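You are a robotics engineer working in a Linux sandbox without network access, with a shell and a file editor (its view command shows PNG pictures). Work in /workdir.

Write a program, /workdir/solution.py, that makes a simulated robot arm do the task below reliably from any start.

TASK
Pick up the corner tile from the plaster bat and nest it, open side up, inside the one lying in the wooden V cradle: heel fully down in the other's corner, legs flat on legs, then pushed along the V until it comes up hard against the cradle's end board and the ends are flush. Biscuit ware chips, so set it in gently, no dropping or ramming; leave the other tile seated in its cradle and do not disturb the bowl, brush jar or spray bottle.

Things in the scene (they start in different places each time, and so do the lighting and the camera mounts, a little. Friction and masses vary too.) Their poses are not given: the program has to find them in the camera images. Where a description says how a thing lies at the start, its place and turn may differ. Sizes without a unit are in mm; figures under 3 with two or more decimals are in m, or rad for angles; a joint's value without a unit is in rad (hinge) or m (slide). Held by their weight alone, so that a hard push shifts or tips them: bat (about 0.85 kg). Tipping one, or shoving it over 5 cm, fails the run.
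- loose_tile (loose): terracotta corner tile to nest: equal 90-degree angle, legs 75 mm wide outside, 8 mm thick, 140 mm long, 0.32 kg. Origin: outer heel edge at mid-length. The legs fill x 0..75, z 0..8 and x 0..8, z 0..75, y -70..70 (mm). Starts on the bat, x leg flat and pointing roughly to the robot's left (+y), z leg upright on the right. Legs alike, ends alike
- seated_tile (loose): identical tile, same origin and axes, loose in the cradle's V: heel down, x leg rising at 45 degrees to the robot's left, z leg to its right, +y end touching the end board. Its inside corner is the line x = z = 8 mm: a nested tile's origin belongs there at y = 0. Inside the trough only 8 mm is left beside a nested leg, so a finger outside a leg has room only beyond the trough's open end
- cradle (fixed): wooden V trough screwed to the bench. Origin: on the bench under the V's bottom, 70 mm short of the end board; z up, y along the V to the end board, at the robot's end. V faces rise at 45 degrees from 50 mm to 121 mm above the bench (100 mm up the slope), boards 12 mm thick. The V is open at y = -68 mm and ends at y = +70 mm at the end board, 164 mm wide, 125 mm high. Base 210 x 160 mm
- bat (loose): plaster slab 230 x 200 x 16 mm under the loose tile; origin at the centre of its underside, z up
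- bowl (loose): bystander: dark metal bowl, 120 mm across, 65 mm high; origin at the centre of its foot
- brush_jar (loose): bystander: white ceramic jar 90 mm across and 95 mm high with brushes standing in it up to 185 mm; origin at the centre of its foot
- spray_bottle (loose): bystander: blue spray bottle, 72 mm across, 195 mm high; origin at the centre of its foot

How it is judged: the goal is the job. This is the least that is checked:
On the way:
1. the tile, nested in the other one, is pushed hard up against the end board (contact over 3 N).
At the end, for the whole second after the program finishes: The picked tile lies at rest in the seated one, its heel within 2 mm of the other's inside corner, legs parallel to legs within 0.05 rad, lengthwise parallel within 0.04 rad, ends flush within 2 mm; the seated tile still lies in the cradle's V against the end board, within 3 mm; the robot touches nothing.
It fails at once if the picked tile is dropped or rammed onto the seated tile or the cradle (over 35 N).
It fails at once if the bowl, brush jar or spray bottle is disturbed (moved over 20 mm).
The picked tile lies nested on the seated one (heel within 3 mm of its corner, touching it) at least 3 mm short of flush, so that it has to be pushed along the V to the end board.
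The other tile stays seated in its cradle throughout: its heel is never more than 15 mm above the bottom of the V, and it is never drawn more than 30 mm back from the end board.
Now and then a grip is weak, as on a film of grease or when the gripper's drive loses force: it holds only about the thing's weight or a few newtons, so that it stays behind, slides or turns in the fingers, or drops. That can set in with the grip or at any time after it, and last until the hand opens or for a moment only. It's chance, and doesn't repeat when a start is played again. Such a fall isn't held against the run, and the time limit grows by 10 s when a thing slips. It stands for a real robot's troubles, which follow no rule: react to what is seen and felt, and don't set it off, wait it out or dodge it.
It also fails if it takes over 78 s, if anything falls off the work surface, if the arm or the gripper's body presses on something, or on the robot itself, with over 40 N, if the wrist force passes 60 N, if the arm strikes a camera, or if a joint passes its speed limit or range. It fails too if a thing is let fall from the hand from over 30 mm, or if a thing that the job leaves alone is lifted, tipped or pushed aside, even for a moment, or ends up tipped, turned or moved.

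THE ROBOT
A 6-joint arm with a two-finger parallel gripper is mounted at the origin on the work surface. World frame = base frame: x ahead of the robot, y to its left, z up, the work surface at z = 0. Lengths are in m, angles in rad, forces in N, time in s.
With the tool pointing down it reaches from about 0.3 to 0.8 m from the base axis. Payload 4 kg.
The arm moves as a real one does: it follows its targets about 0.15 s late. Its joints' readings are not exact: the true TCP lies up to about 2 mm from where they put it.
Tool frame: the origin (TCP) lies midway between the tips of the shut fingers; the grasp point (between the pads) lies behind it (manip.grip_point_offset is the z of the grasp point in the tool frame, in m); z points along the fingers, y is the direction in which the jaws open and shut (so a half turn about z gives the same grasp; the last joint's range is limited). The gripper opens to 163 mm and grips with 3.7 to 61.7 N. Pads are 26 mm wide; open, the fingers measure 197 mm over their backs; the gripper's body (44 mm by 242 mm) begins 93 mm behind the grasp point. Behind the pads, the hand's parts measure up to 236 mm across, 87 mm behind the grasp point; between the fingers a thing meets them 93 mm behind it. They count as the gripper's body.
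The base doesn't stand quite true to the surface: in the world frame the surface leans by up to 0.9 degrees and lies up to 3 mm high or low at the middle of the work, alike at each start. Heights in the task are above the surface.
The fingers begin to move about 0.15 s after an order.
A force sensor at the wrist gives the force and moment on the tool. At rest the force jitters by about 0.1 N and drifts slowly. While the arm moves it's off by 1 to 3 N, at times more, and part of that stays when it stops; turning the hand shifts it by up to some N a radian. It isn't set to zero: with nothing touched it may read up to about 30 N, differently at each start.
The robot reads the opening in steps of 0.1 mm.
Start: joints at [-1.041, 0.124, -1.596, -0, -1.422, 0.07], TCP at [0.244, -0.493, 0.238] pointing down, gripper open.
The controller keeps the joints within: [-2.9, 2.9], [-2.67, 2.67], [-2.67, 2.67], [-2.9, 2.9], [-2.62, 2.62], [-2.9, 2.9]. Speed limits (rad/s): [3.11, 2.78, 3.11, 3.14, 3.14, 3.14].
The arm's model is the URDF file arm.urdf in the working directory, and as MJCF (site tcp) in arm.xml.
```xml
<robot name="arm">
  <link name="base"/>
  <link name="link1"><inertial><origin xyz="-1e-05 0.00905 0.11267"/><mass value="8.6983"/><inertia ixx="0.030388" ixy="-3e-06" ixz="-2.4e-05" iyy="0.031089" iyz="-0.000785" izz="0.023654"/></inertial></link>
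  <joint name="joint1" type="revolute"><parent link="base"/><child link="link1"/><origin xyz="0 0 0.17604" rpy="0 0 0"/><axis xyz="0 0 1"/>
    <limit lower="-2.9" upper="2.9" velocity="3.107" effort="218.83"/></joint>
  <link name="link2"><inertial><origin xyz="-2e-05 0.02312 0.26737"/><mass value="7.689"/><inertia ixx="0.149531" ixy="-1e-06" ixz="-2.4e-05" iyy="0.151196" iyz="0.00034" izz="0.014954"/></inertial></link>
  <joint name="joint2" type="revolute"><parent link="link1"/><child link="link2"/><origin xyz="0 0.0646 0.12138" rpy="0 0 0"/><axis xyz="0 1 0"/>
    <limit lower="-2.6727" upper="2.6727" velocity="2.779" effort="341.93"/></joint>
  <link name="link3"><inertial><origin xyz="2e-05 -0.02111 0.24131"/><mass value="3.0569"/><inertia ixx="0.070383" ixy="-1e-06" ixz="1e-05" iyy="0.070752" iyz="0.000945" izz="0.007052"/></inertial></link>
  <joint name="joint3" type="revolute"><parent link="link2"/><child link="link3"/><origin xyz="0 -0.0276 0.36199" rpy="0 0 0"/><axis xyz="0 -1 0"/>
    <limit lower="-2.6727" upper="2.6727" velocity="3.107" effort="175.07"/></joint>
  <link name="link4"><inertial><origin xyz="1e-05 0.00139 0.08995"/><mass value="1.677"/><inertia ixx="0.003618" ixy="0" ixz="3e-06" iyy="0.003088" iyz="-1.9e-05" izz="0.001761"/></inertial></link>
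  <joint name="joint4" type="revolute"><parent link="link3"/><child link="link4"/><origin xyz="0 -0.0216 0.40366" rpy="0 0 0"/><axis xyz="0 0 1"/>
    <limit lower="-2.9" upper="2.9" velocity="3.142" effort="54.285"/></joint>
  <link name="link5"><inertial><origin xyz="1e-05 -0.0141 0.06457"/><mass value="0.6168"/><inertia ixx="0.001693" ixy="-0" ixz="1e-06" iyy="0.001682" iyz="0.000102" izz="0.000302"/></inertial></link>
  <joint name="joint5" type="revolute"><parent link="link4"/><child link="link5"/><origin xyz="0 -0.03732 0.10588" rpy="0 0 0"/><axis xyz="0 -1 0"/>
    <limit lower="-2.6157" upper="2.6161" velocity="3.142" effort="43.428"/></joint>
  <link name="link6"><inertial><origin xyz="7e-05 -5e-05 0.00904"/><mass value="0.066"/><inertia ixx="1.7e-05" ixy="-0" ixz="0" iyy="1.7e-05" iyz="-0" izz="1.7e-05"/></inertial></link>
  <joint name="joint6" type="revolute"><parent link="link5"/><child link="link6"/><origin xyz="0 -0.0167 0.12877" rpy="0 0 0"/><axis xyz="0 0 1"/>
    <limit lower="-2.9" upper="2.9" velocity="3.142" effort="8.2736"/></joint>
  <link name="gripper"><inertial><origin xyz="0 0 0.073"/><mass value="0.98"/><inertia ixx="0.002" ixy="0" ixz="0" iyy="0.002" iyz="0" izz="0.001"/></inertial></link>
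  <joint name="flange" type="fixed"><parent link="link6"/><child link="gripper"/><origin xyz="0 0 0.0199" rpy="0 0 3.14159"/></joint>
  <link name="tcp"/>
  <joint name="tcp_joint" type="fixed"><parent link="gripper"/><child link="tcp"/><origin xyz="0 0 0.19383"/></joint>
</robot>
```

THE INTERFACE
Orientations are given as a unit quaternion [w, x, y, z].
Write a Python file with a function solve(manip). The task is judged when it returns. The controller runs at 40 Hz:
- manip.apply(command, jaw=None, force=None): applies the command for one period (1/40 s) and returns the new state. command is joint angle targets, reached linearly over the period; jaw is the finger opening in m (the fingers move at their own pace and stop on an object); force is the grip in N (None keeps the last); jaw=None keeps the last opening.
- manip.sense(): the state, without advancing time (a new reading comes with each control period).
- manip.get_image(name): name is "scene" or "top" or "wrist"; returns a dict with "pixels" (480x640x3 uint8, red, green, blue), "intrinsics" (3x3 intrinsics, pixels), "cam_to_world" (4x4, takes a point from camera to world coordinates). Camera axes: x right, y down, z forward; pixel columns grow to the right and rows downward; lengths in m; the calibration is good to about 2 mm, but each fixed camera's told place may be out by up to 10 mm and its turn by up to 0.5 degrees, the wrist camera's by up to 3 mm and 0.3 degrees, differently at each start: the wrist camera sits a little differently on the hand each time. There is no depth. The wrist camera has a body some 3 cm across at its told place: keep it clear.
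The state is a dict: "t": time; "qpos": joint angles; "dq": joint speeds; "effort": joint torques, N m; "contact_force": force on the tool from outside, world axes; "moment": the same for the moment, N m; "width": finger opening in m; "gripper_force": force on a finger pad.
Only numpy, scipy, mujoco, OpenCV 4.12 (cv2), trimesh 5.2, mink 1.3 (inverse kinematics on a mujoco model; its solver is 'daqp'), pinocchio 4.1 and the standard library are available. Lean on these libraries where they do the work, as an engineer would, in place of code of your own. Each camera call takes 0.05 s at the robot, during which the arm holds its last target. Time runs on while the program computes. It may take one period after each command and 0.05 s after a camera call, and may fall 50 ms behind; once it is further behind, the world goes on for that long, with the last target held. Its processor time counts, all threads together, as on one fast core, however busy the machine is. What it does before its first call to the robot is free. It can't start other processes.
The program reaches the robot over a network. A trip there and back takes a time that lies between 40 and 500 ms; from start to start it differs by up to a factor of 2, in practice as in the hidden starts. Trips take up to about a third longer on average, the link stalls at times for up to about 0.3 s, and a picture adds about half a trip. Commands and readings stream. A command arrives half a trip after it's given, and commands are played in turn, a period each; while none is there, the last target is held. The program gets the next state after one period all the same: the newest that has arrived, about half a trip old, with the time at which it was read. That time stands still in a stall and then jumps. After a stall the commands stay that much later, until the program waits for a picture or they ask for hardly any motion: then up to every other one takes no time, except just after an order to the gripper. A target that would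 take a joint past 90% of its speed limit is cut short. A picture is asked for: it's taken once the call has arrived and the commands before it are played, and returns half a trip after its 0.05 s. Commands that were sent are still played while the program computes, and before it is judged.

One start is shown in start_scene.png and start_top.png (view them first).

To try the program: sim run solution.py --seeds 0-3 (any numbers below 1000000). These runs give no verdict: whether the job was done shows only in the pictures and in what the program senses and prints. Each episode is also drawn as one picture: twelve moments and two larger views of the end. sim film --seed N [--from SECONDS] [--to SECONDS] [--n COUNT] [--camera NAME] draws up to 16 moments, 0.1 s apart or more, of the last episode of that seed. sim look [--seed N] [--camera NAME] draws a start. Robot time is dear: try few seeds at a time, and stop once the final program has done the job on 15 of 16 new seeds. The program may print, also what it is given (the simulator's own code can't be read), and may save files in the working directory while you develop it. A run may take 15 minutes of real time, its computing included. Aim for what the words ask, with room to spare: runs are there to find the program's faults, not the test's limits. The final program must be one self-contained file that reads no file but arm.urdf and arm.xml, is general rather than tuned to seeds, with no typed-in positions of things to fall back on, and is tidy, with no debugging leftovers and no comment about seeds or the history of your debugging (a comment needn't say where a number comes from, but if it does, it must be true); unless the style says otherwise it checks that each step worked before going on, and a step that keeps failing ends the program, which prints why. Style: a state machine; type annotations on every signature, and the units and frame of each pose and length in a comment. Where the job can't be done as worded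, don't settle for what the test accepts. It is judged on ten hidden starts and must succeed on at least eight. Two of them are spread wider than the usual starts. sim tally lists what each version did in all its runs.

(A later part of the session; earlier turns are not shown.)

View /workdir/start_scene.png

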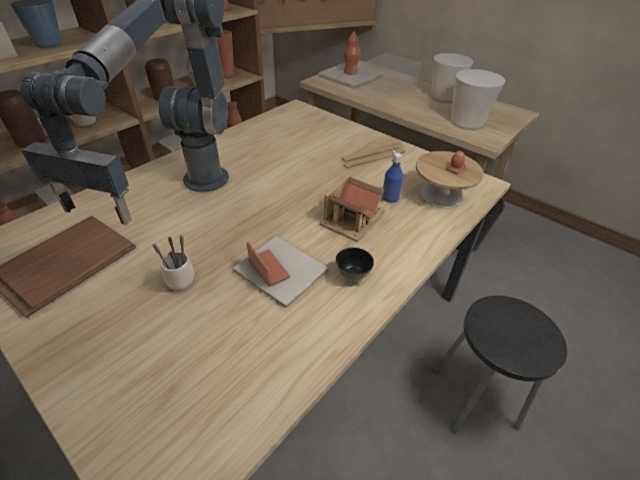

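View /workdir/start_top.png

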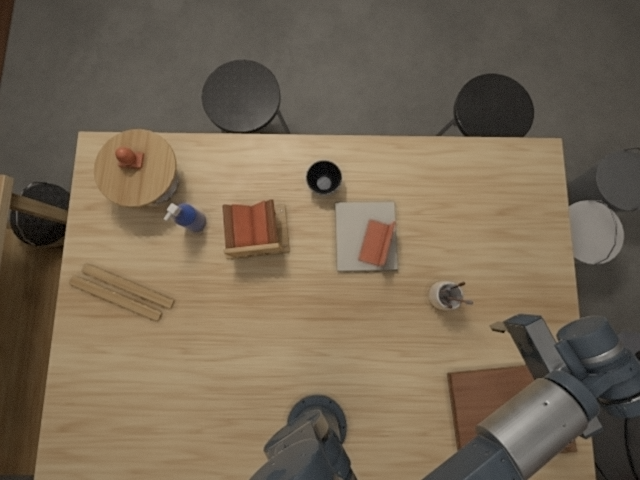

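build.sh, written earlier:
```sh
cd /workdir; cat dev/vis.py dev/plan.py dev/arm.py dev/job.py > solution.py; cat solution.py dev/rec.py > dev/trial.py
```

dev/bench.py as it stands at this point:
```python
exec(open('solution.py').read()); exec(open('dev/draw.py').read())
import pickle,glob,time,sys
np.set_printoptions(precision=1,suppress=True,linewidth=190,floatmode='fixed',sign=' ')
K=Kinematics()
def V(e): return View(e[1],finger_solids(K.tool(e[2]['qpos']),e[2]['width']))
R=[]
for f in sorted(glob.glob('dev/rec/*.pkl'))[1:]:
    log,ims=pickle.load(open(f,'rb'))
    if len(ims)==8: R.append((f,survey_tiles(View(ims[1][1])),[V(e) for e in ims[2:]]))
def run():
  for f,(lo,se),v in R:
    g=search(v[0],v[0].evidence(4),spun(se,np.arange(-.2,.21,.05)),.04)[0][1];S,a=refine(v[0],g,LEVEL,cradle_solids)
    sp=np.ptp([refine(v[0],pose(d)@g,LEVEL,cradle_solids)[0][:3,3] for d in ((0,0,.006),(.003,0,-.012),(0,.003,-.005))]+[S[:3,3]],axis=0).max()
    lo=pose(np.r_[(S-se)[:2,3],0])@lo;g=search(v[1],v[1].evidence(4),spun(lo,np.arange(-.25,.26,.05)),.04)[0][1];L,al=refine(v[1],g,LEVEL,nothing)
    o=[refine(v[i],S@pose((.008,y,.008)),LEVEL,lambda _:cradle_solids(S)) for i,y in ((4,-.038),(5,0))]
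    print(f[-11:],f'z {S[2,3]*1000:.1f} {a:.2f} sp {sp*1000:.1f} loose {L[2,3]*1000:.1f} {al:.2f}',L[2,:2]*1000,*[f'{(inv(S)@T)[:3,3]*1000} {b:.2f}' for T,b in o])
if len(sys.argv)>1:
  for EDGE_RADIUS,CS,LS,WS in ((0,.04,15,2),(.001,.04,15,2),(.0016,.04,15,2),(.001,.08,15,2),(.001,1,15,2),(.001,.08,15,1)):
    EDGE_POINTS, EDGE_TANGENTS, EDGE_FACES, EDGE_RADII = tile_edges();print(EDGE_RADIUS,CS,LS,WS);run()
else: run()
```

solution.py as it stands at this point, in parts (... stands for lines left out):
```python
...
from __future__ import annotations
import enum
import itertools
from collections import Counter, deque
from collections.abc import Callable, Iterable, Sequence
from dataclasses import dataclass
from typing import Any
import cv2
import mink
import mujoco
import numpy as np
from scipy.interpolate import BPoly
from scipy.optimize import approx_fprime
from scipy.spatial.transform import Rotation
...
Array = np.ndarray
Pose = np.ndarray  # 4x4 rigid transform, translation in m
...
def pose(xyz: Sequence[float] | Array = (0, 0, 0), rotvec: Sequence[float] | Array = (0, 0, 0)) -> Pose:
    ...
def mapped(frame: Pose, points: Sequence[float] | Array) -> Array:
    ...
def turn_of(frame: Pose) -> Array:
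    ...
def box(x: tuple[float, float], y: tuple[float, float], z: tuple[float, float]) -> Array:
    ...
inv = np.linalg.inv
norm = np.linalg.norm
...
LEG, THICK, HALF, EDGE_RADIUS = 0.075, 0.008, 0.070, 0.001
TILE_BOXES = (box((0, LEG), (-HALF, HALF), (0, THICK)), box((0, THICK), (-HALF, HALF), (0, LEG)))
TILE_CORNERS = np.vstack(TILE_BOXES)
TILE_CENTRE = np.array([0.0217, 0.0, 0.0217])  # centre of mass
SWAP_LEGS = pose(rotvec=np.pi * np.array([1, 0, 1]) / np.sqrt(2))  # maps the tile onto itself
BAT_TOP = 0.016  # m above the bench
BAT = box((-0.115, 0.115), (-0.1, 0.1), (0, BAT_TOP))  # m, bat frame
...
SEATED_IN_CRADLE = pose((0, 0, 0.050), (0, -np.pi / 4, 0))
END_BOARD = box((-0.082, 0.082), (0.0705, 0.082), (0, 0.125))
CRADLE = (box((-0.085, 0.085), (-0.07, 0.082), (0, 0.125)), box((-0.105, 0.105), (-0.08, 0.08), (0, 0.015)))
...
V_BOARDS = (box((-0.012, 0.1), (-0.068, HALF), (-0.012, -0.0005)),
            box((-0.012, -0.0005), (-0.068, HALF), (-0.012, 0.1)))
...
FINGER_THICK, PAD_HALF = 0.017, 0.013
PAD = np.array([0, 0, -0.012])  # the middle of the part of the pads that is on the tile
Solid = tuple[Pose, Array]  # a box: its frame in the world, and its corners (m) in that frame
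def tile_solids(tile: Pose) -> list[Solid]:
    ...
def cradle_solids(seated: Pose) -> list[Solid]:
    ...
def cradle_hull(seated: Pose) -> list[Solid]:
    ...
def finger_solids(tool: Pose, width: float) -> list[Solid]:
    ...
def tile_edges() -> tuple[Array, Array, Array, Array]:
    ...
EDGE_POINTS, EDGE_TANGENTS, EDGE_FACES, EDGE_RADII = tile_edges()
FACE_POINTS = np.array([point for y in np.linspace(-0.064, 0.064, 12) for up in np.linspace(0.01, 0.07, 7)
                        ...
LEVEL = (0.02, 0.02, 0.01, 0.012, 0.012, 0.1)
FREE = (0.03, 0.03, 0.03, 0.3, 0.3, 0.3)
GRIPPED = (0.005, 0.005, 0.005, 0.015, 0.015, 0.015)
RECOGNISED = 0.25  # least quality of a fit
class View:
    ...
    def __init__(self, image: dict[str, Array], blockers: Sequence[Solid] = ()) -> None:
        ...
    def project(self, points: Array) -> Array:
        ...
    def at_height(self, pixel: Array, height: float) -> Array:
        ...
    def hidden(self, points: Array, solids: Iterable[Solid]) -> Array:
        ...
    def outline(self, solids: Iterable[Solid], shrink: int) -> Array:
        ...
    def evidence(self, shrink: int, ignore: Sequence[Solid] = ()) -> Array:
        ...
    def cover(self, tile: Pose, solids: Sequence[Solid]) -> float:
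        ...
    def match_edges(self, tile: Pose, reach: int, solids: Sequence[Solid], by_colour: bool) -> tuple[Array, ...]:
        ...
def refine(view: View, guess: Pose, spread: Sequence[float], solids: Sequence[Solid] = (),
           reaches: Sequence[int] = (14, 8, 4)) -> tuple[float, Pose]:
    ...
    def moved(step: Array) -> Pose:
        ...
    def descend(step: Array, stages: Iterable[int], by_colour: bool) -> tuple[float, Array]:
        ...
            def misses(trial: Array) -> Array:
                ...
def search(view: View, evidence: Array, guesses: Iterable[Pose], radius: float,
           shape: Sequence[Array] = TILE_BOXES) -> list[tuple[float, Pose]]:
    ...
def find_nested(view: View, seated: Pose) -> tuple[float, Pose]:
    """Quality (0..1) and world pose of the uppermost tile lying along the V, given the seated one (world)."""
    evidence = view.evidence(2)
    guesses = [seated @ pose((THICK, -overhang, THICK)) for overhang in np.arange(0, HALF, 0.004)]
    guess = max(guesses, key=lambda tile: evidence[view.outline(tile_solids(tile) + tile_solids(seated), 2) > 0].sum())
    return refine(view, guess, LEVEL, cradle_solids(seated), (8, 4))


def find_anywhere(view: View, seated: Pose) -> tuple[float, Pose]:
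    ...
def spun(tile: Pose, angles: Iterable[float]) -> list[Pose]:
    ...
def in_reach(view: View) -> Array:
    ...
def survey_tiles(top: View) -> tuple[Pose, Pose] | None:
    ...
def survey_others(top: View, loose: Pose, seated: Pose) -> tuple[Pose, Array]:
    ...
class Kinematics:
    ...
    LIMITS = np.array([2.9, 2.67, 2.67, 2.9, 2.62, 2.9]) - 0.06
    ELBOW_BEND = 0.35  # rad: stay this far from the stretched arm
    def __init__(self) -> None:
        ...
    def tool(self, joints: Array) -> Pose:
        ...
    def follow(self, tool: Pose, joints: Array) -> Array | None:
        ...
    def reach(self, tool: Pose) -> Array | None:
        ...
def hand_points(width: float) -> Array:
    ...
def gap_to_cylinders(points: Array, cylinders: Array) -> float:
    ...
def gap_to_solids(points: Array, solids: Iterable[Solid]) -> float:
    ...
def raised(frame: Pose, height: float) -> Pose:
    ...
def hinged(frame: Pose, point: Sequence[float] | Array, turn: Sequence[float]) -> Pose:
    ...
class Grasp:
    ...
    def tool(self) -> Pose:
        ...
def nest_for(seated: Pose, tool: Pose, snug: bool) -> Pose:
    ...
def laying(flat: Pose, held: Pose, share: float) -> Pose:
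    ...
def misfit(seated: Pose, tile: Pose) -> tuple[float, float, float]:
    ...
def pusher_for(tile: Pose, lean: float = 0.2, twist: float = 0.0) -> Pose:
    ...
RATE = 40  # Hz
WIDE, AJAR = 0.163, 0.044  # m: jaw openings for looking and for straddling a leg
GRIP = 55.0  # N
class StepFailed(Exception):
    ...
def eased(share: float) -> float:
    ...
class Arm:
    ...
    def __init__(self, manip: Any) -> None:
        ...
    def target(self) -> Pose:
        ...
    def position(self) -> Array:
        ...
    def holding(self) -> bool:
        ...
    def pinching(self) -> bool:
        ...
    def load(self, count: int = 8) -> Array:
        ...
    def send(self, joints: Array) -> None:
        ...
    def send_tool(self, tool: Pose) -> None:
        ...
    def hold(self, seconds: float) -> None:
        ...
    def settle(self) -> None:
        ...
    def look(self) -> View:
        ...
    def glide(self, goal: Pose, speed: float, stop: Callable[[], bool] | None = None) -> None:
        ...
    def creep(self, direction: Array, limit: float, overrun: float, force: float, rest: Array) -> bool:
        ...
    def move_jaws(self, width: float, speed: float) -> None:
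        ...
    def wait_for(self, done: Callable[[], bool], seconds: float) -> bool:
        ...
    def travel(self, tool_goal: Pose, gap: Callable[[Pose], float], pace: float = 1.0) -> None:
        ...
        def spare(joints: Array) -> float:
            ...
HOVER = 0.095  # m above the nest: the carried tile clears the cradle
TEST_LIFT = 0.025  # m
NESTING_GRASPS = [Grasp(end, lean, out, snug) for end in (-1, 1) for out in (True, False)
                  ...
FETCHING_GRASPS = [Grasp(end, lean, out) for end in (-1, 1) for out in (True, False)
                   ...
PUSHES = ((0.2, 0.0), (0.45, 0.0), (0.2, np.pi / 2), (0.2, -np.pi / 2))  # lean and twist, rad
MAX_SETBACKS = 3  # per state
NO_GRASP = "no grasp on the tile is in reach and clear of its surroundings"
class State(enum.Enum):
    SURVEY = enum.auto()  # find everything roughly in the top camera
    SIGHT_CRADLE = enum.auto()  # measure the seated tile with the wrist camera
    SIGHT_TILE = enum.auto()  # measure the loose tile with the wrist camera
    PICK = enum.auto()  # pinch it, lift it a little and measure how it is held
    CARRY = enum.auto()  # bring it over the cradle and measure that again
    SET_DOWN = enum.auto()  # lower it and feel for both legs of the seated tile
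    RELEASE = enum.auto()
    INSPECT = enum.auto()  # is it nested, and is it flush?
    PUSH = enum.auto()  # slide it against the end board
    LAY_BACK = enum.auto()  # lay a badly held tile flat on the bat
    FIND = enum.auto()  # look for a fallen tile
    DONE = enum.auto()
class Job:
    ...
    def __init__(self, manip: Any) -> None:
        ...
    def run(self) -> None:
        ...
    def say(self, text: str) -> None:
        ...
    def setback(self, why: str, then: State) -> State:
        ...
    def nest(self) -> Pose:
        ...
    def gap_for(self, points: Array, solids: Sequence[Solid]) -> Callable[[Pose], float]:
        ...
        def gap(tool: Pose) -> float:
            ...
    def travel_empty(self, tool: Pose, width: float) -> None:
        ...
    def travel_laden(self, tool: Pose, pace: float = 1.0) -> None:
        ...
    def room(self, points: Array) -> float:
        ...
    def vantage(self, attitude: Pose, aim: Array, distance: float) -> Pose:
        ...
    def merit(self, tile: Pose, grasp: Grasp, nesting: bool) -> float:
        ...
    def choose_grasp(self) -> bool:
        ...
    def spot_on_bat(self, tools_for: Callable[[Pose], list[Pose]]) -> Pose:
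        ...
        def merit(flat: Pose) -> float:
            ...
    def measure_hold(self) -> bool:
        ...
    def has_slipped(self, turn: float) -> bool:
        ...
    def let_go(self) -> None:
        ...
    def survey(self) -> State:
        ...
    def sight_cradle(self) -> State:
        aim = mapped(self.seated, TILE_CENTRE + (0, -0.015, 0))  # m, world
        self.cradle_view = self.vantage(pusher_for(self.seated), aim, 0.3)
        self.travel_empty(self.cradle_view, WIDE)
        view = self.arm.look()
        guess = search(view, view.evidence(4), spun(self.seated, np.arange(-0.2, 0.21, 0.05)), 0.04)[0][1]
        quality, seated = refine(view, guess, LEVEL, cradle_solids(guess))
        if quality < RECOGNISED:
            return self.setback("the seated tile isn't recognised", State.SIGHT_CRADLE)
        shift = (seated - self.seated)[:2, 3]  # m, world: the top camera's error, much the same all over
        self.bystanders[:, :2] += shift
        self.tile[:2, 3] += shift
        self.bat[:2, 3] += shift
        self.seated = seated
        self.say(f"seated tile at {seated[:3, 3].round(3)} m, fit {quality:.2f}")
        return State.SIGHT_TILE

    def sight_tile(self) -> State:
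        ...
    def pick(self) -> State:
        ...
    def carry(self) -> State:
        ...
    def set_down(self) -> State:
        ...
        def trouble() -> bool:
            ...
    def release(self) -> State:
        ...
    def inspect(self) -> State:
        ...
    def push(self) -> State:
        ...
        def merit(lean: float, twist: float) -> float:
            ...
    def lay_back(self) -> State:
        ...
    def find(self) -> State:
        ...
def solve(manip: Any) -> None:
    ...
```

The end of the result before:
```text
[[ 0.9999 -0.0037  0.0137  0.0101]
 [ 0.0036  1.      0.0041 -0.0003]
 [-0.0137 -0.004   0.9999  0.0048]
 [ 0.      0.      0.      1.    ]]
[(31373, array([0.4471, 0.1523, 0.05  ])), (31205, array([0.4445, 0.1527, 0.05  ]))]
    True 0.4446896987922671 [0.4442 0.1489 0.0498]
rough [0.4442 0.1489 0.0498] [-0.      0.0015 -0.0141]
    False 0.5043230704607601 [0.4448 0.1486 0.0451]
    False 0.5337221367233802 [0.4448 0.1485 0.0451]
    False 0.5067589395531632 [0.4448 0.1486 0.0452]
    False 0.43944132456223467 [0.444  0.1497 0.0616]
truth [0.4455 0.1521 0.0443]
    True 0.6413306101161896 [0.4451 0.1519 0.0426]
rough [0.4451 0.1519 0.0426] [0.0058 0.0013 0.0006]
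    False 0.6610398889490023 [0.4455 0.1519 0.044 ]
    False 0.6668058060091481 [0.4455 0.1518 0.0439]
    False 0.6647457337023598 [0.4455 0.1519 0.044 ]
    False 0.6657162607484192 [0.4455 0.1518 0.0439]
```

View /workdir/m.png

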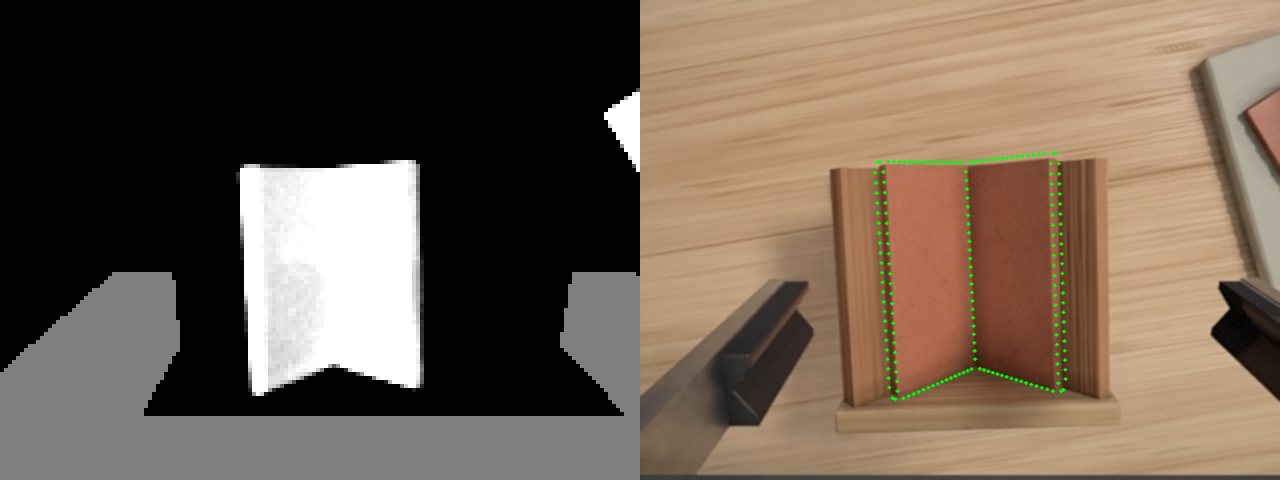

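```bash
cd /workdir && cat > dev/bench2.py <<'E'
exec(open('solution.py').read())
import pickle,glob
np.set_printoptions(precision=1,suppress=True,linewidth=190,floatmode='fixed',sign=' ')
K=Kinematics();rng=np.random.default_rng(0)
def V(e): return View(e[1],finger_solids(K.tool(e[2]['qpos']),e[2]['width']))
for f in sorted(glob.glob('dev/rec/*.pkl'))[1:]:
    log,ims=pickle.load(open(f,'rb'))
    lo,se=survey_tiles(View(ims[1][1]));v=V(ims[2]);w=V(ims[-1]);u=V(ims[3]);out=f[-11:-4]
    for mode in (1,0):
        F=[]
        for dz in (0,-.01,-.005,.005,.01,0.002):
            s0=pose((0,0,dz),(0,0,0))@spun(se,[rng.uniform(-.03,.03)])[0]
            g=search(v,v.evidence(4),spun(s0,np.arange(-.2,.21,.05)),.04)[0][1]
            F.append(refine(v,g,LEVEL,cradle_solids(g) if mode else ()))
        S=F[0][1];sp=np.ptp([T[:3,3] for q,T in F],axis=0).max()
        ev=w.evidence(2);G=[S@pose((THICK,-o,THICK)) for o in np.arange(0,HALF,.004)]
        g=max(G,key=lambda t:ev[w.outline(tile_solids(t)+tile_solids(S),2)>0].sum())
        q,T=refine(w,g,LEVEL,cradle_solids(S) if mode else (),(8,4))
        out+=f' | z {S[2,3]*1e3:.1f} q {F[0][0]:.2f} spread {sp*1e3:4.1f} nest {np.array(misfit(S,T))*1e3} {q:.2f}'
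    L=[refine(u,search(u,u.evidence(4,tile_solids(S)),spun(pose(np.r_[(S-se)[:2,3],dz])@lo,np.arange(-.25,.26,.05)),.04)[0][1],LEVEL) for dz in (0,-.01,-.005,.005,.01)]
    print(out,f'| loose z {L[0][1][2,3]*1e3:.1f} spread {np.ptp([T[:3,3] for q,T in L],axis=0).max()*1e3:.1f}')
E
python dev/bench2.py
```

```text
1445472 | z 46.9 q 0.75 spread  1.5 nest [ 0.8  0.1  4.2] 0.72 | z 47.0 q 0.68 spread  0.1 nest [ 0.6  0.1  4.7] 0.71 | loose z 12.3 spread 0.7
1445581 | z 46.4 q 0.72 spread  1.0 nest [ 0.5  0.1  3.5] 0.70 | z 46.6 q 0.71 spread  0.1 nest [ 0.3  0.0  5.5] 0.70 | loose z 16.0 spread 0.1
1445632 | z 46.6 q 0.49 spread  0.9 nest [ 1.4  0.4  8.6] 0.50 | z 47.6 q 0.48 spread  0.1 nest [ 0.5  0.2  5.1] 0.50 | loose z 12.5 spread 0.2
1445700 | z 44.3 q 0.56 spread 15.3 nest [ 0.6  0.1  4.2] 0.59 | z 44.6 q 0.54 spread  0.1 nest [ 0.1  0.1  2.0] 0.59 | loose z 14.2 spread 0.2
1483238 | z 47.8 q 0.61 spread  0.9 nest [ 0.7  0.3  3.8] 0.65 | z 48.1 q 0.62 spread  0.1 nest [ 0.4  0.3  5.0] 0.65 | loose z 18.1 spread 0.2
1485278 | z 46.0 q 0.72 spread  6.5 nest [ 0.4  0.4  4.5] 0.68 | z 45.7 q 0.66 spread  0.1 nest [ 0.6  0.2  4.2] 0.67 | loose z 16.2 spread 0.1
1487374 | z 47.1 q 0.59 spread 11.0 nest [ 1.1  0.7  3.9] 0.51 | z 47.3 q 0.51 spread  0.1 nest [ 1.0  0.7  3.2] 0.51 | loose z 11.8 spread 0.2
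1489663 | z 45.0 q 0.71 spread 15.2 nest [ 1.0  0.2  3.2] 0.71 | z 45.1 q 0.73 spread  0.1 nest [ 0.9  0.2  3.7] 0.70 | loose z 15.3 spread 0.2
1496672 | z 49.4 q 0.78 spread  1.1 nest [ 0.5  0.3  4.5] 0.76 | z 49.3 q 0.76 spread  0.1 nest [ 0.6  0.2  3.7] 0.76 | loose z 14.6 spread 0.2
1500133 | z 44.1 q 0.53 spread 14.5 nest [ 0.8  0.2  4.2] 0.49 | z 44.2 q 0.52 spread  0.1 nest [ 0.3  0.2  4.0] 0.49 | loose z 12.3 spread 0.2
1503923 | z 49.6 q 0.52 spread  2.1 nest [ 1.9 -0.5  2.6] 0.51 | z 48.6 q 0.50 spread  2.2 nest [ 0.9 -0.1  2.4] 0.51 | loose z 16.8 spread 0.4
1516994 | z 44.2 q 0.52 spread 14.5 nest [ 0.6  0.1  4.2] 0.49 | z 44.3 q 0.52 spread  0.1 nest [ 0.1  0.2  4.0] 0.49 | loose z 12.3 spread 0.2
1522092 | z 47.4 q 0.72 spread  4.2 nest [ 0.3  0.3  1.6] 0.69 | z 47.5 q 0.68 spread  0.1 nest [ 0.1  0.3  1.3] 0.69 | loose z 15.4 spread 0.2
1527391 | z 49.4 q 0.68 spread  1.0 nest [ 0.6  0.2  2.8] 0.69 | z 49.5 q 0.66 spread  0.1 nest [ 0.6  0.2  2.2] 0.69 | loose z 14.3 spread 0.3
1532820 | z 45.7 q 0.62 spread  1.7 nest [  0.8  38.3   7.7] 0.68 | z 46.2 q 0.61 spread  0.2 nest [  0.3  38.3   7.5] 0.68 | loose z 15.2 spread 0.2
1548872 | z 43.9 q 0.52 spread 15.2 nest [ 1.0  0.2  4.6] 0.49 | z 44.2 q 0.51 spread  0.2 nest [ 0.6  0.1  4.2] 0.50 | loose z 12.3 spread 0.2
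1551450 | z 48.9 q 0.66 spread  0.4 nest [ 0.7  0.4  5.3] 0.66 | z 49.4 q 0.62 spread  0.1 nest [ 0.2  0.3  3.9] 0.66 | loose z 14.0 spread 0.2
1554069 | z 47.8 q 0.80 spread  1.0 nest [ 0.9  0.2  5.0] 0.74 | z 47.7 q 0.72 spread  0.1 nest [ 0.7  0.2  4.7] 0.74 | loose z 11.5 spread 3.0
1562028 | z 47.1 q 0.75 spread 10.8 nest [ 0.5  0.3  2.2] 0.69 | z 47.3 q 0.68 spread  0.1 nest [ 0.1  0.3  1.8] 0.69 | loose z 15.3 spread 0.3
1564037 | z 45.7 q 0.63 spread  1.4 nest [  9.1  66.2   2.1] 0.16 | z 46.4 q 0.62 spread  0.3 nest [  9.6  66.3   5.4] 0.16 | loose z 15.2 spread 0.2
1574360 | z 45.7 q 0.63 spread 11.1 nest [ 1.4  0.1  7.7] 0.64 | z 46.4 q 0.62 spread  0.3 nest [ 0.6  0.1  7.1] 0.64 | loose z 15.1 spread 0.2
1585328 | z 43.2 q 0.68 spread  1.7 nest [ 1.1  0.1  6.7] 0.68 | z 43.8 q 0.67 spread  0.1 nest [ 0.5  0.1  7.4] 0.68 | loose z 12.1 spread 0.2
```

```bash
cd /workdir && sed -i 's/refine(view, guess, LEVEL, cradle_solids(guess))/refine(view, guess, LEVEL)/' dev/job.py && sed -i 's/return refine(view, guess, LEVEL, cradle_solids(seated), (8, 4))/return refine(view, guess, LEVEL, reaches=(8, 4))/' dev/vis.py && sh dev/build.sh && grep -n "refine(" solution.py && sim run solution.py --seeds 102 && sim run solution.py --seeds 104-107
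```

```text
252:def refine(view: View, guess: Pose, spread: Sequence[float], solids: Sequence[Solid] = (),
321:    return refine(view, guess, LEVEL, reaches=(8, 4))
348:            quality, tile = refine(view, guess, FREE, solids, (14, 10, 6, 4))
896:        fits = [refine(view, tool @ self.held, GRIPPED, reaches=reaches) for reaches in ((), (14, 8, 4))]
904:            quality, tile = refine(view, guess, FREE, reaches=(20, 14, 8, 4))
944:        quality, seated = refine(view, guess, LEVEL)
963:        quality, tile = refine(view, guess, LEVEL if level else FREE, cradle_solids(self.seated))
seed 102: ran (38.43 s, 0.45 s of it while the program computed)
  peaks (forces smoothed over 0.04 s; joint_speed as a share of its limit): {'wrist_N': 13.19, 'joint_speed': 0.63}
  printed:
      3.7 s  SIGHT_CRADLE: seated tile at [0.445 0.152 0.044] m, fit 0.66
      6.0 s  SIGHT_TILE: loose tile at [ 0.491 -0.163  0.012] m, fit 0.63
      6.0 s  PICK: Grasp(end=-1, lean=0.0, camera_out=True, snug=False)
     22.1 s  SET_DOWN: resting on the seated tile with 7.6 N
     26.3 s  INSPECT: heel 0.2 mm from the corner, 39.2 mm short of flush, 0.009 rad askew, fit 0.69
     35.3 s  PUSH: slid at 1.4 N, stopped at 12.3 N
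     37.0 s  INSPECT: heel 0.6 mm from the corner, 0.1 mm short of flush, 0.007 rad askew, fit 0.68
     37.0 s  INSPECT: the tile is nested and flush
seed 102 drawn, picture: /workdir/pics/film_31_102.png
1 run
seed 104: ran (41.67 s, 0.47 s of it while the program computed)
  peaks (forces smoothed over 0.04 s; joint_speed as a share of its limit): {'wrist_N': 13.65, 'joint_speed': 0.47}
  printed:
      4.1 s  SIGHT_CRADLE: seated tile at [0.522 0.146 0.046] m, fit 0.59
      6.6 s  SIGHT_TILE: loose tile at [ 0.462 -0.308  0.017] m, fit 0.66
      6.6 s  PICK: Grasp(end=-1, lean=0.0, camera_out=True, snug=True)
     24.9 s  SET_DOWN: resting on the seated tile with 8.0 N
     29.3 s  INSPECT: heel 0.3 mm from the corner, 32.8 mm short of flush, 0.005 rad askew, fit 0.61
     38.3 s  PUSH: slid at 2.5 N, stopped at 12.6 N
     40.1 s  INSPECT: heel 0.7 mm from the corner, 0.2 mm short of flush, 0.006 rad askew, fit 0.60
     40.1 s  INSPECT: the tile is nested and flush
seed 105: ran (43.01 s, 0.47 s of it while the program computed)
  peaks (forces smoothed over 0.04 s; joint_speed as a share of its limit): {'wrist_N': 12.62, 'joint_speed': 0.42}
  printed:
      4.0 s  SIGHT_CRADLE: seated tile at [0.457 0.238 0.046] m, fit 0.58
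      6.7 s  SIGHT_TILE: loose tile at [ 0.481 -0.29   0.017] m, fit 0.55
      6.7 s  PICK: Grasp(end=-1, lean=0.0, camera_out=True, snug=False)
     26.5 s  SET_DOWN: resting on the seated tile with 8.3 N
     30.8 s  INSPECT: heel 0.2 mm from the corner, 38.9 mm short of flush, 0.003 rad askew, fit 0.57
     39.9 s  PUSH: slid at 2.2 N, stopped at 12.2 N
     41.5 s  INSPECT: heel 0.7 mm from the corner, 0.2 mm short of flush, 0.004 rad askew, fit 0.54
     41.5 s  INSPECT: the tile is nested and flush
seed 106: ran (49.69 s, 0.54 s of it while the program computed)
  peaks (forces smoothed over 0.04 s; joint_speed as a share of its limit): {'wrist_N': 15.43, 'joint_speed': 0.44}
  printed:
      3.1 s  SIGHT_CRADLE: seated tile at [ 0.585 -0.166  0.05 ] m, fit 0.64
      5.4 s  SIGHT_TILE: loose tile at [0.493 0.175 0.015] m, fit 0.47
      5.4 s  PICK: Grasp(end=-1, lean=0.0, camera_out=True, snug=False)
     11.5 s  PICK: the jaws didn't close firmly on the leg; going to SIGHT_TILE
     13.1 s  SIGHT_TILE: loose tile at [0.493 0.175 0.015] m, fit 0.42
     13.1 s  PICK: Grasp(end=-1, lean=0.0, camera_out=True, snug=False)
     31.4 s  SET_DOWN: resting on the seated tile with 9.1 N
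     35.9 s  INSPECT: heel 0.3 mm from the corner, 38.8 mm short of flush, 0.002 rad askew, fit 0.68
     46.5 s  PUSH: slid at 3.7 N, stopped at 14.6 N
     48.1 s  INSPECT: heel 0.2 mm from the corner, 0.0 mm short of flush, 0.002 rad askew, fit 0.66
     48.1 s  INSPECT: the tile is nested and flush
seed 107: ran (38.46 s, 0.46 s of it while the program computed)
  peaks (forces smoothed over 0.04 s; joint_speed as a share of its limit): {'wrist_N': 13.28, 'joint_speed': 0.38}
  printed:
      3.6 s  SIGHT_CRADLE: seated tile at [0.575 0.101 0.046] m, fit 0.43
      6.0 s  SIGHT_TILE: loose tile at [ 0.501 -0.334  0.014] m, fit 0.79
      6.0 s  PICK: Grasp(end=-1, lean=0.0, camera_out=True, snug=True)
     21.9 s  SET_DOWN: resting on the seated tile with 9.7 N
     26.2 s  INSPECT: heel 0.6 mm from the corner, 34.3 mm short of flush, 0.002 rad askew, fit 0.53
     35.1 s  PUSH: slid at 1.6 N, stopped at 11.7 N
     37.0 s  INSPECT: heel 0.8 mm from the corner, 0.1 mm short of flush, 0.003 rad askew, fit 0.47
     37.0 s  INSPECT: the tile is nested and flush
seed 104 drawn, picture: /workdir/pics/film_35_104.png
seed 105 drawn, picture: /workdir/pics/film_35_105.png
seed 106 drawn, picture: /workdir/pics/film_35_106.png
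seed 107 drawn, picture: /workdir/pics/film_35_107.png
4 run
```

```bash
cd /workdir && sim run solution.py --seeds 108-111
```

```text
seed 108: ran (40.43 s, 0.47 s of it while the program computed)
  peaks (forces smoothed over 0.04 s; joint_speed as a share of its limit): {'wrist_N': 14.4, 'joint_speed': 0.47}
  printed:
      4.2 s  SIGHT_CRADLE: seated tile at [0.489 0.22  0.044] m, fit 0.54
      6.7 s  SIGHT_TILE: loose tile at [ 0.615 -0.275  0.015] m, fit 0.53
      6.7 s  PICK: Grasp(end=-1, lean=0.0, camera_out=True, snug=False)
     23.7 s  SET_DOWN: resting on the seated tile with 9.2 N
     28.0 s  INSPECT: heel 0.3 mm from the corner, 39.3 mm short of flush, 0.001 rad askew, fit 0.56
     36.9 s  PUSH: slid at 1.2 N, stopped at 12.6 N
     38.9 s  INSPECT: heel 0.1 mm from the corner, 0.1 mm short of flush, 0.001 rad askew, fit 0.55
     38.9 s  INSPECT: the tile is nested and flush
seed 109: ran (39.44 s, 0.47 s of it while the program computed)
  peaks (forces smoothed over 0.04 s; joint_speed as a share of its limit): {'wrist_N': 12.66, 'joint_speed': 0.43}
  printed:
      2.9 s  SIGHT_CRADLE: seated tile at [ 0.483 -0.28   0.05 ] m, fit 0.60
      5.3 s  SIGHT_TILE: loose tile at [0.501 0.092 0.014] m, fit 0.55
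      5.3 s  PICK: Grasp(end=-1, lean=0.0, camera_out=True, snug=False)
     22.6 s  SET_DOWN: resting on the seated tile with 6.7 N
     27.0 s  INSPECT: heel 0.7 mm from the corner, 39.2 mm short of flush, 0.006 rad askew, fit 0.58
     36.4 s  PUSH: slid at 2.1 N, stopped at 12.0 N
     38.0 s  INSPECT: heel 0.4 mm from the corner, 0.2 mm short of flush, 0.004 rad askew, fit 0.61
     38.0 s  INSPECT: the tile is nested and flush
seed 110: ran (41.26 s, 0.45 s of it while the program computed)
  peaks (forces smoothed over 0.04 s; joint_speed as a share of its limit): {'wrist_N': 14.39, 'joint_speed': 0.45}
  printed:
      3.0 s  SIGHT_CRADLE: seated tile at [ 0.623 -0.234  0.05 ] m, fit 0.59
      5.4 s  SIGHT_TILE: loose tile at [0.516 0.217 0.013] m, fit 0.58
      5.4 s  PICK: Grasp(end=-1, lean=0.2, camera_out=True, snug=False)
     23.5 s  SET_DOWN: resting on the seated tile with 7.9 N
     28.3 s  INSPECT: heel 0.2 mm from the corner, 46.0 mm short of flush, 0.007 rad askew, fit 0.70
     37.9 s  PUSH: slid at 2.9 N, stopped at 12.9 N
     39.7 s  INSPECT: heel 0.4 mm from the corner, 0.1 mm short of flush, 0.007 rad askew, fit 0.65
     39.7 s  INSPECT: the tile is nested and flush
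seed 111: ran (41.91 s, 0.42 s of it while the program computed)
  peaks (forces smoothed over 0.04 s; joint_speed as a share of its limit): {'wrist_N': 12.33, 'joint_speed': 0.41}
  printed:
      4.3 s  SIGHT_CRADLE: seated tile at [0.432 0.222 0.046] m, fit 0.62
      7.0 s  SIGHT_TILE: loose tile at [ 0.536 -0.276  0.015] m, fit 0.62
      7.0 s  PICK: Grasp(end=-1, lean=0.0, camera_out=True, snug=False)
     24.4 s  SET_DOWN: resting on the seated tile with 7.6 N
     28.8 s  INSPECT: heel 0.2 mm from the corner, 38.6 mm short of flush, 0.005 rad askew, fit 0.66
     38.4 s  PUSH: slid at 2.2 N, stopped at 11.5 N
     40.4 s  INSPECT: heel 0.9 mm from the corner, 0.0 mm short of flush, 0.006 rad askew, fit 0.63
     40.4 s  INSPECT: the tile is nested and flush
seed 108 drawn, picture: /workdir/pics/film_39_108.png
seed 109 drawn, picture: /workdir/pics/film_39_109.png
seed 110 drawn, picture: /workdir/pics/film_39_110.png
seed 111 drawn, picture: /workdir/pics/film_39_111.png
4 run
```

```bash
cd /workdir && sim run solution.py --seeds 112-115
```

```text
seed 112: ran (43.71 s, 0.45 s of it while the program computed)
  peaks (forces smoothed over 0.04 s; joint_speed as a share of its limit): {'wrist_N': 10.56, 'joint_speed': 0.69}
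  printed:
      4.2 s  SIGHT_CRADLE: seated tile at [0.621 0.32  0.046] m, fit 0.67
      6.7 s  SIGHT_TILE: loose tile at [ 0.583 -0.231  0.016] m, fit 0.59
      6.7 s  PICK: Grasp(end=-1, lean=0.0, camera_out=True, snug=False)
     24.6 s  SET_DOWN: resting on the seated tile with 7.1 N
     28.9 s  INSPECT: heel 0.2 mm from the corner, 39.8 mm short of flush, 0.004 rad askew, fit 0.70
     39.8 s  PUSH: slid at 2.1 N, stopped at 10.1 N
     42.2 s  INSPECT: heel 0.5 mm from the corner, 0.1 mm short of flush, 0.002 rad askew, fit 0.69
     42.2 s  INSPECT: the tile is nested and flush
seed 113: ran (39.33 s, 0.43 s of it while the program computed)
  peaks (forces smoothed over 0.04 s; joint_speed as a share of its limit): {'wrist_N': 14.16, 'joint_speed': 0.39}
  printed:
      3.4 s  SIGHT_CRADLE: seated tile at [0.459 0.062 0.048] m, fit 0.51
      5.6 s  SIGHT_TILE: loose tile at [ 0.627 -0.184  0.016] m, fit 0.62
      5.6 s  PICK: Grasp(end=-1, lean=0.0, camera_out=True, snug=False)
     22.3 s  SET_DOWN: resting on the seated tile with 11.0 N
     26.5 s  INSPECT: heel 0.3 mm from the corner, 39.3 mm short of flush, 0.006 rad askew, fit 0.52
     36.2 s  PUSH: slid at 2.5 N, stopped at 11.6 N
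     37.8 s  INSPECT: heel 0.4 mm from the corner, -0.1 mm short of flush, 0.005 rad askew, fit 0.52
     37.8 s  INSPECT: the tile is nested and flush
seed 114: ran (37.59 s, 0.47 s of it while the program computed)
  peaks (forces smoothed over 0.04 s; joint_speed as a share of its limit): {'wrist_N': 14.19, 'joint_speed': 0.43}
  printed:
      2.7 s  SIGHT_CRADLE: seated tile at [ 0.456 -0.172  0.046] m, fit 0.77
      5.0 s  SIGHT_TILE: loose tile at [0.445 0.143 0.017] m, fit 0.48
      5.0 s  PICK: Grasp(end=-1, lean=0.0, camera_out=True, snug=False)
     20.9 s  SET_DOWN: resting on the seated tile with 9.1 N
     25.5 s  INSPECT: heel 0.1 mm from the corner, 39.5 mm short of flush, 0.003 rad askew, fit 0.78
     34.5 s  PUSH: slid at 2.6 N, stopped at 12.8 N
     36.1 s  INSPECT: heel 0.6 mm from the corner, 0.2 mm short of flush, 0.003 rad askew, fit 0.78
     36.1 s  INSPECT: the tile is nested and flush
seed 115: ran (48.88 s, 0.54 s of it while the program computed)
  peaks (forces smoothed over 0.04 s; joint_speed as a share of its limit): {'wrist_N': 14.64, 'joint_speed': 0.44}
  printed:
      3.0 s  SIGHT_CRADLE: seated tile at [ 0.434 -0.198  0.045] m, fit 0.51
      5.4 s  SIGHT_TILE: loose tile at [0.507 0.108 0.011] m, fit 0.59
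      5.4 s  PICK: Grasp(end=-1, lean=0.0, camera_out=True, snug=False)
     11.7 s  PICK: the jaws didn't close firmly on the leg; going to SIGHT_TILE
     13.3 s  SIGHT_TILE: loose tile at [0.507 0.108 0.01 ] m, fit 0.66
     13.3 s  PICK: Grasp(end=-1, lean=0.0, camera_out=True, snug=False)
     30.3 s  SET_DOWN: resting on the seated tile with 9.5 N
     35.0 s  INSPECT: heel 0.3 mm from the corner, 40.6 mm short of flush, 0.003 rad askew, fit 0.57
     45.6 s  PUSH: slid at 3.1 N, stopped at 13.8 N
     47.4 s  INSPECT: heel 0.3 mm from the corner, -0.0 mm short of flush, 0.003 rad askew, fit 0.55
     47.4 s  INSPECT: the tile is nested and flush
seed 112 drawn, picture: /workdir/pics/film_43_112.png
seed 113 drawn, picture: /workdir/pics/film_43_113.png
seed 114 drawn, picture: /workdir/pics/film_43_114.png
seed 115 drawn, picture: /workdir/pics/film_43_115.png
4 run
```

```bash
cd /workdir && sim run solution.py --seeds 116-119; sim tally | tail -8; python - <<'E'
import cv2,glob,numpy as np,re
T=[]
for s in range(104,120):
    f=max(glob.glob(f'pics/film_*_{s}.png'),key=lambda p:int(p.split('_')[1]))
    im=cv2.imread(f)[675:,:600];im=cv2.resize(im,(480,360));cv2.putText(im,str(s),(400,30),0,.9,(255,0,0),2);T.append(im)
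cv2.imwrite('m.png',np.vstack([np.hstack(T[i:i+4]) for i in range(0,16,4)]))
E
```

View /workdir/m.png

```text
seed 116: ran (51.18 s, 0.53 s of it while the program computed)
  peaks (forces smoothed over 0.04 s; joint_speed as a share of its limit): {'wrist_N': 16.17, 'joint_speed': 0.68}
  printed:
      4.0 s  SIGHT_CRADLE: seated tile at [0.549 0.215 0.046] m, fit 0.57
      6.4 s  SIGHT_TILE: loose tile at [ 0.525 -0.272  0.015] m, fit 0.51
      6.4 s  PICK: Grasp(end=-1, lean=0.0, camera_out=True, snug=True)
     12.6 s  PICK: the jaws didn't close firmly on the leg; going to SIGHT_TILE
     14.1 s  SIGHT_TILE: loose tile at [ 0.526 -0.271  0.015] m, fit 0.49
     14.1 s  PICK: Grasp(end=-1, lean=0.0, camera_out=True, snug=True)
     32.6 s  SET_DOWN: resting on the seated tile with 9.5 N
     37.2 s  INSPECT: heel 0.1 mm from the corner, 33.3 mm short of flush, 0.003 rad askew, fit 0.62
     47.4 s  PUSH: slid at 3.1 N, stopped at 13.6 N
     49.7 s  INSPECT: heel 0.4 mm from the corner, 0.2 mm short of flush, 0.001 rad askew, fit 0.63
     49.7 s  INSPECT: the tile is nested and flush
seed 117: ran (37.33 s, 0.47 s of it while the program computed)
  peaks (forces smoothed over 0.04 s; joint_speed as a share of its limit): {'wrist_N': 14.78, 'joint_speed': 0.51}
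  printed:
      4.3 s  SIGHT_CRADLE: seated tile at [0.449 0.265 0.042] m, fit 0.70
      6.9 s  SIGHT_TILE: loose tile at [ 0.644 -0.278  0.013] m, fit 0.64
      6.9 s  PICK: Grasp(end=-1, lean=0.0, camera_out=True, snug=False)
     21.8 s  SET_DOWN: resting on the seated tile with 8.2 N
     26.0 s  INSPECT: heel 0.6 mm from the corner, 39.8 mm short of flush, 0.009 rad askew, fit 0.74
     34.4 s  PUSH: slid at 1.9 N, stopped at 13.8 N
     35.9 s  INSPECT: heel 0.9 mm from the corner, 0.1 mm short of flush, 0.008 rad askew, fit 0.72
     35.9 s  INSPECT: the tile is nested and flush
seed 118: ran (45.39 s, 0.47 s of it while the program computed)
  peaks (forces smoothed over 0.04 s; joint_speed as a share of its limit): {'wrist_N': 12.84, 'joint_speed': 0.41}
  printed:
      3.1 s  SIGHT_CRADLE: seated tile at [ 0.443 -0.122  0.046] m, fit 0.66
      5.5 s  SIGHT_TILE: loose tile at [0.622 0.192 0.012] m, fit 0.62
      5.5 s  PICK: Grasp(end=-1, lean=0.0, camera_out=True, snug=False)
     27.7 s  SET_DOWN: resting on the seated tile with 9.5 N
     32.3 s  INSPECT: heel 0.4 mm from the corner, 39.2 mm short of flush, 0.005 rad askew, fit 0.69
     42.0 s  PUSH: slid at 2.3 N, stopped at 12.1 N
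     43.8 s  INSPECT: heel 0.9 mm from the corner, 0.2 mm short of flush, 0.003 rad askew, fit 0.72
     43.8 s  INSPECT: the tile is nested and flush
seed 119: ran (39.12 s, 0.47 s of it while the program computed)
  peaks (forces smoothed over 0.04 s; joint_speed as a share of its limit): {'wrist_N': 13.67, 'joint_speed': 0.47}
  printed:
      4.1 s  SIGHT_CRADLE: seated tile at [0.479 0.15  0.047] m, fit 0.61
      6.6 s  SIGHT_TILE: loose tile at [ 0.575 -0.312  0.018] m, fit 0.64
      6.6 s  PICK: Grasp(end=-1, lean=0.0, camera_out=True, snug=False)
     23.6 s  SET_DOWN: resting on the seated tile with 6.6 N
     28.0 s  INSPECT: heel 0.2 mm from the corner, 39.2 mm short of flush, 0.009 rad askew, fit 0.61
     35.9 s  PUSH: slid at 2.3 N, stopped at 12.6 N
     37.6 s  INSPECT: heel 0.9 mm from the corner, 0.2 mm short of flush, 0.007 rad askew, fit 0.61
     37.6 s  INSPECT: the tile is nested and flush
seed 116 drawn, picture: /workdir/pics/film_47_116.png
seed 117 drawn, picture: /workdir/pics/film_47_117.png
seed 118 drawn, picture: /workdir/pics/film_47_118.png
seed 119 drawn, picture: /workdir/pics/film_47_119.png
4 run
version 6, dev/trial.py: 3 runs, on seeds 3-4,6; peak wrist force 18 N, highest fall 56 mm, largest shift of a thing to be left alone 0 mm
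version 7, dev/trial.py: 4 runs, on seeds 4-5,7-8; peak wrist force 13 N, highest fall 8 mm, largest shift of a thing to be left alone 0 mm
version 8, dev/trial.py: 4 runs, on seeds 4-5,8,13; peak wrist force 14 N, highest fall 9 mm, largest shift of a thing to be left alone 0 mm
version 9, dev/forced.py: 1 runs, on seeds 24; peak wrist force 13 N, highest fall 0 mm, largest shift of a thing to be left alone 0 mm
version 10, dev/trial.py: 1 runs, on seeds 8; peak wrist force 13 N, highest fall 9 mm, largest shift of a thing to be left alone 0 mm
version 11, solution.py: 4 runs, on seeds 100-103; peak wrist force 17 N, highest fall 0 mm, largest shift of a thing to be left alone 0 mm
version 12, dev/short.py: 1 runs, on seeds 102; peak wrist force 13 N, highest fall 0 mm, largest shift of a thing to be left alone 0 mm
version 13, solution.py as it stands: 17 runs, on seeds 102,104-119; peak wrist force 16 N, highest fall 0 mm, largest shift of a thing to be left alone 0 mm
```

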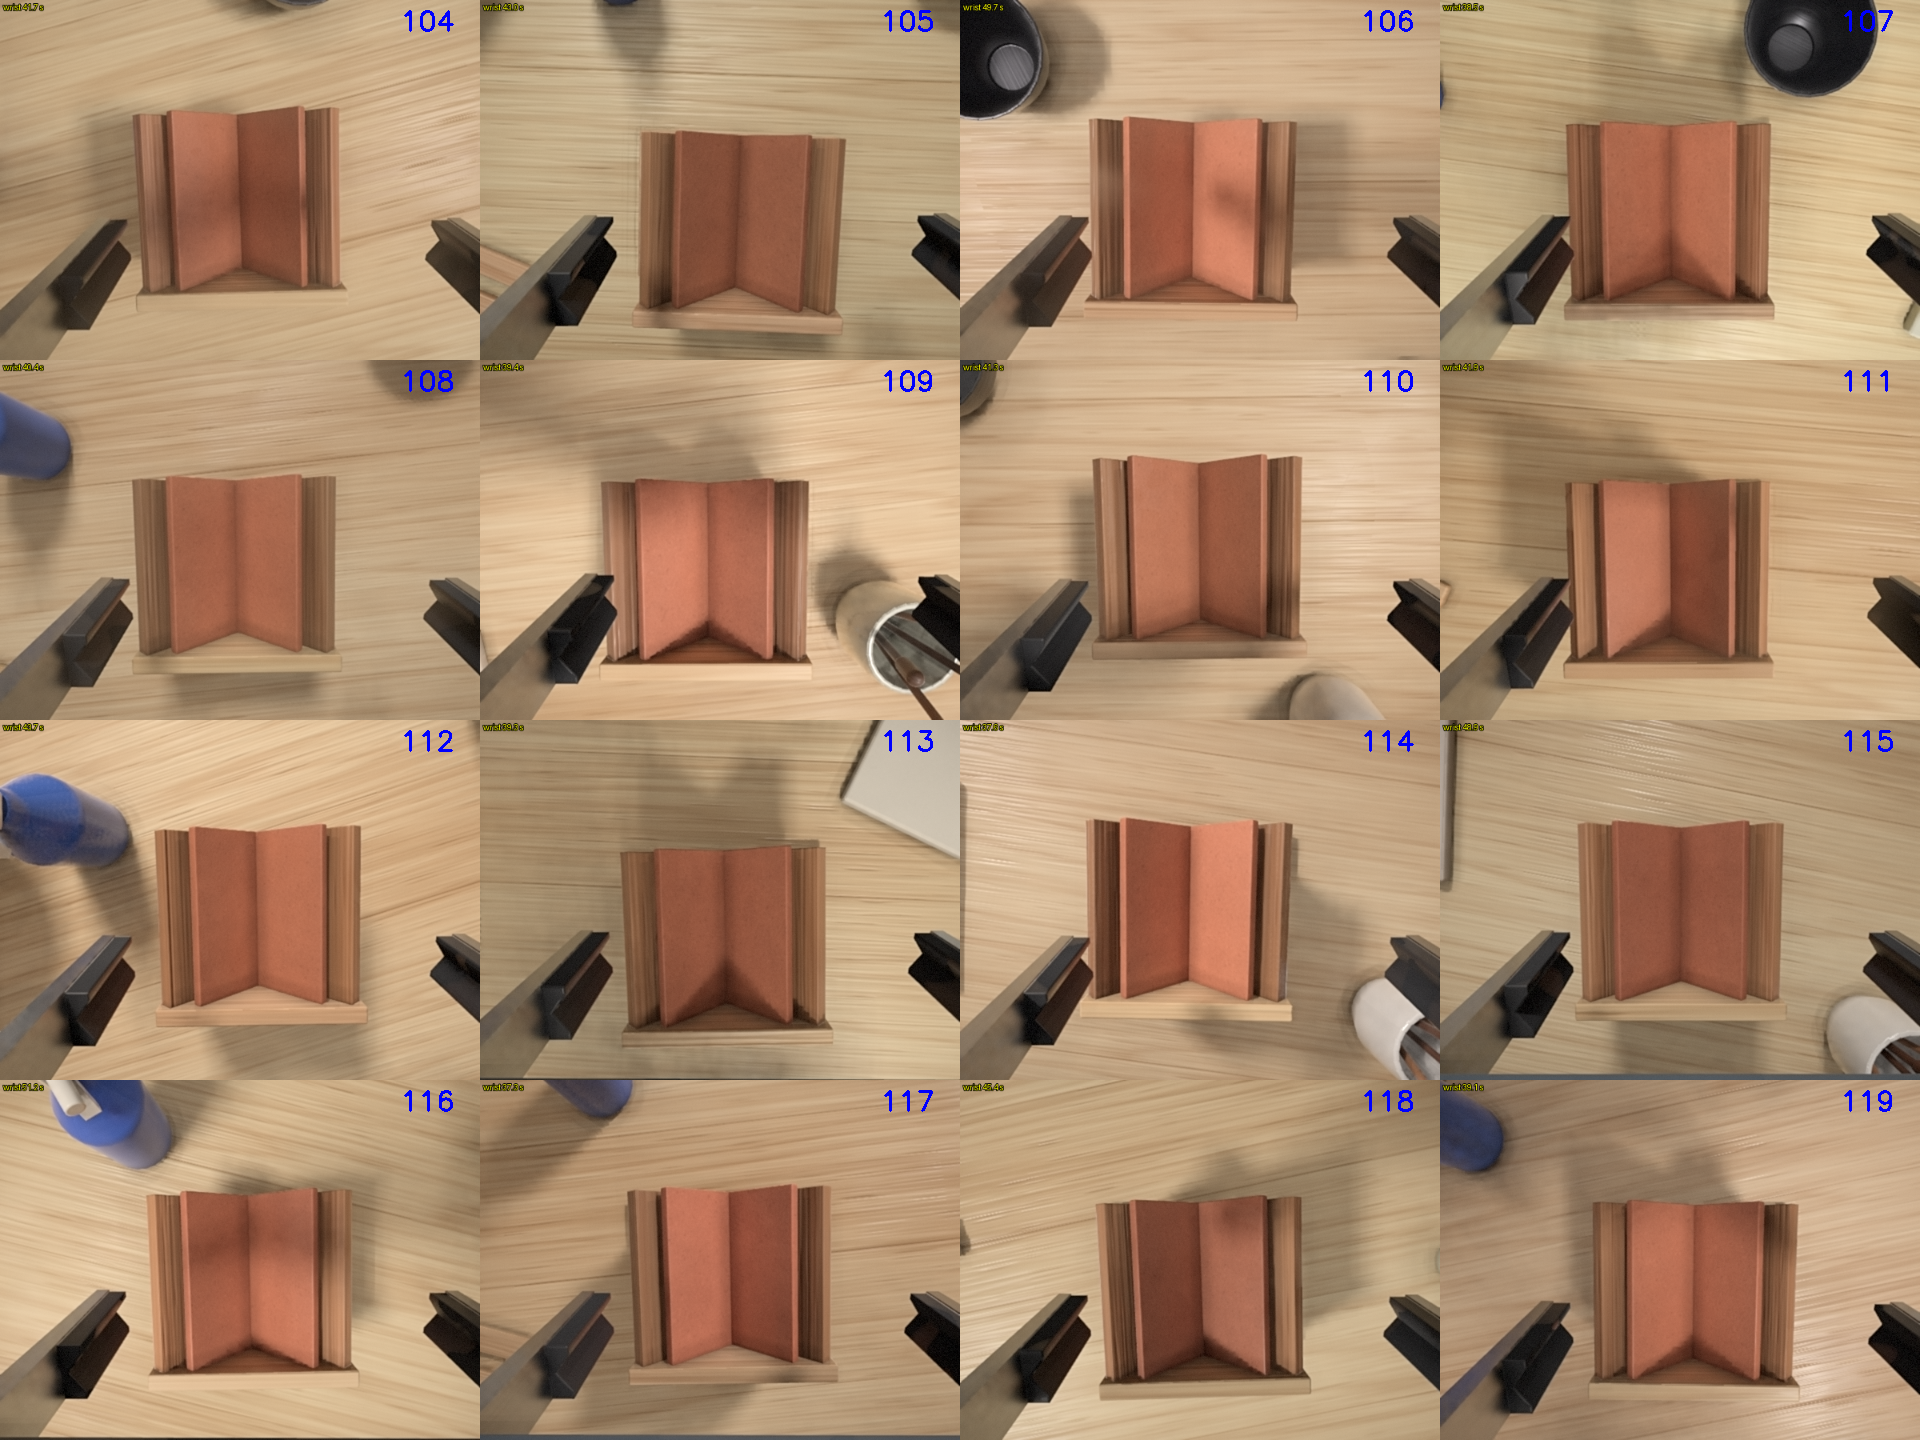

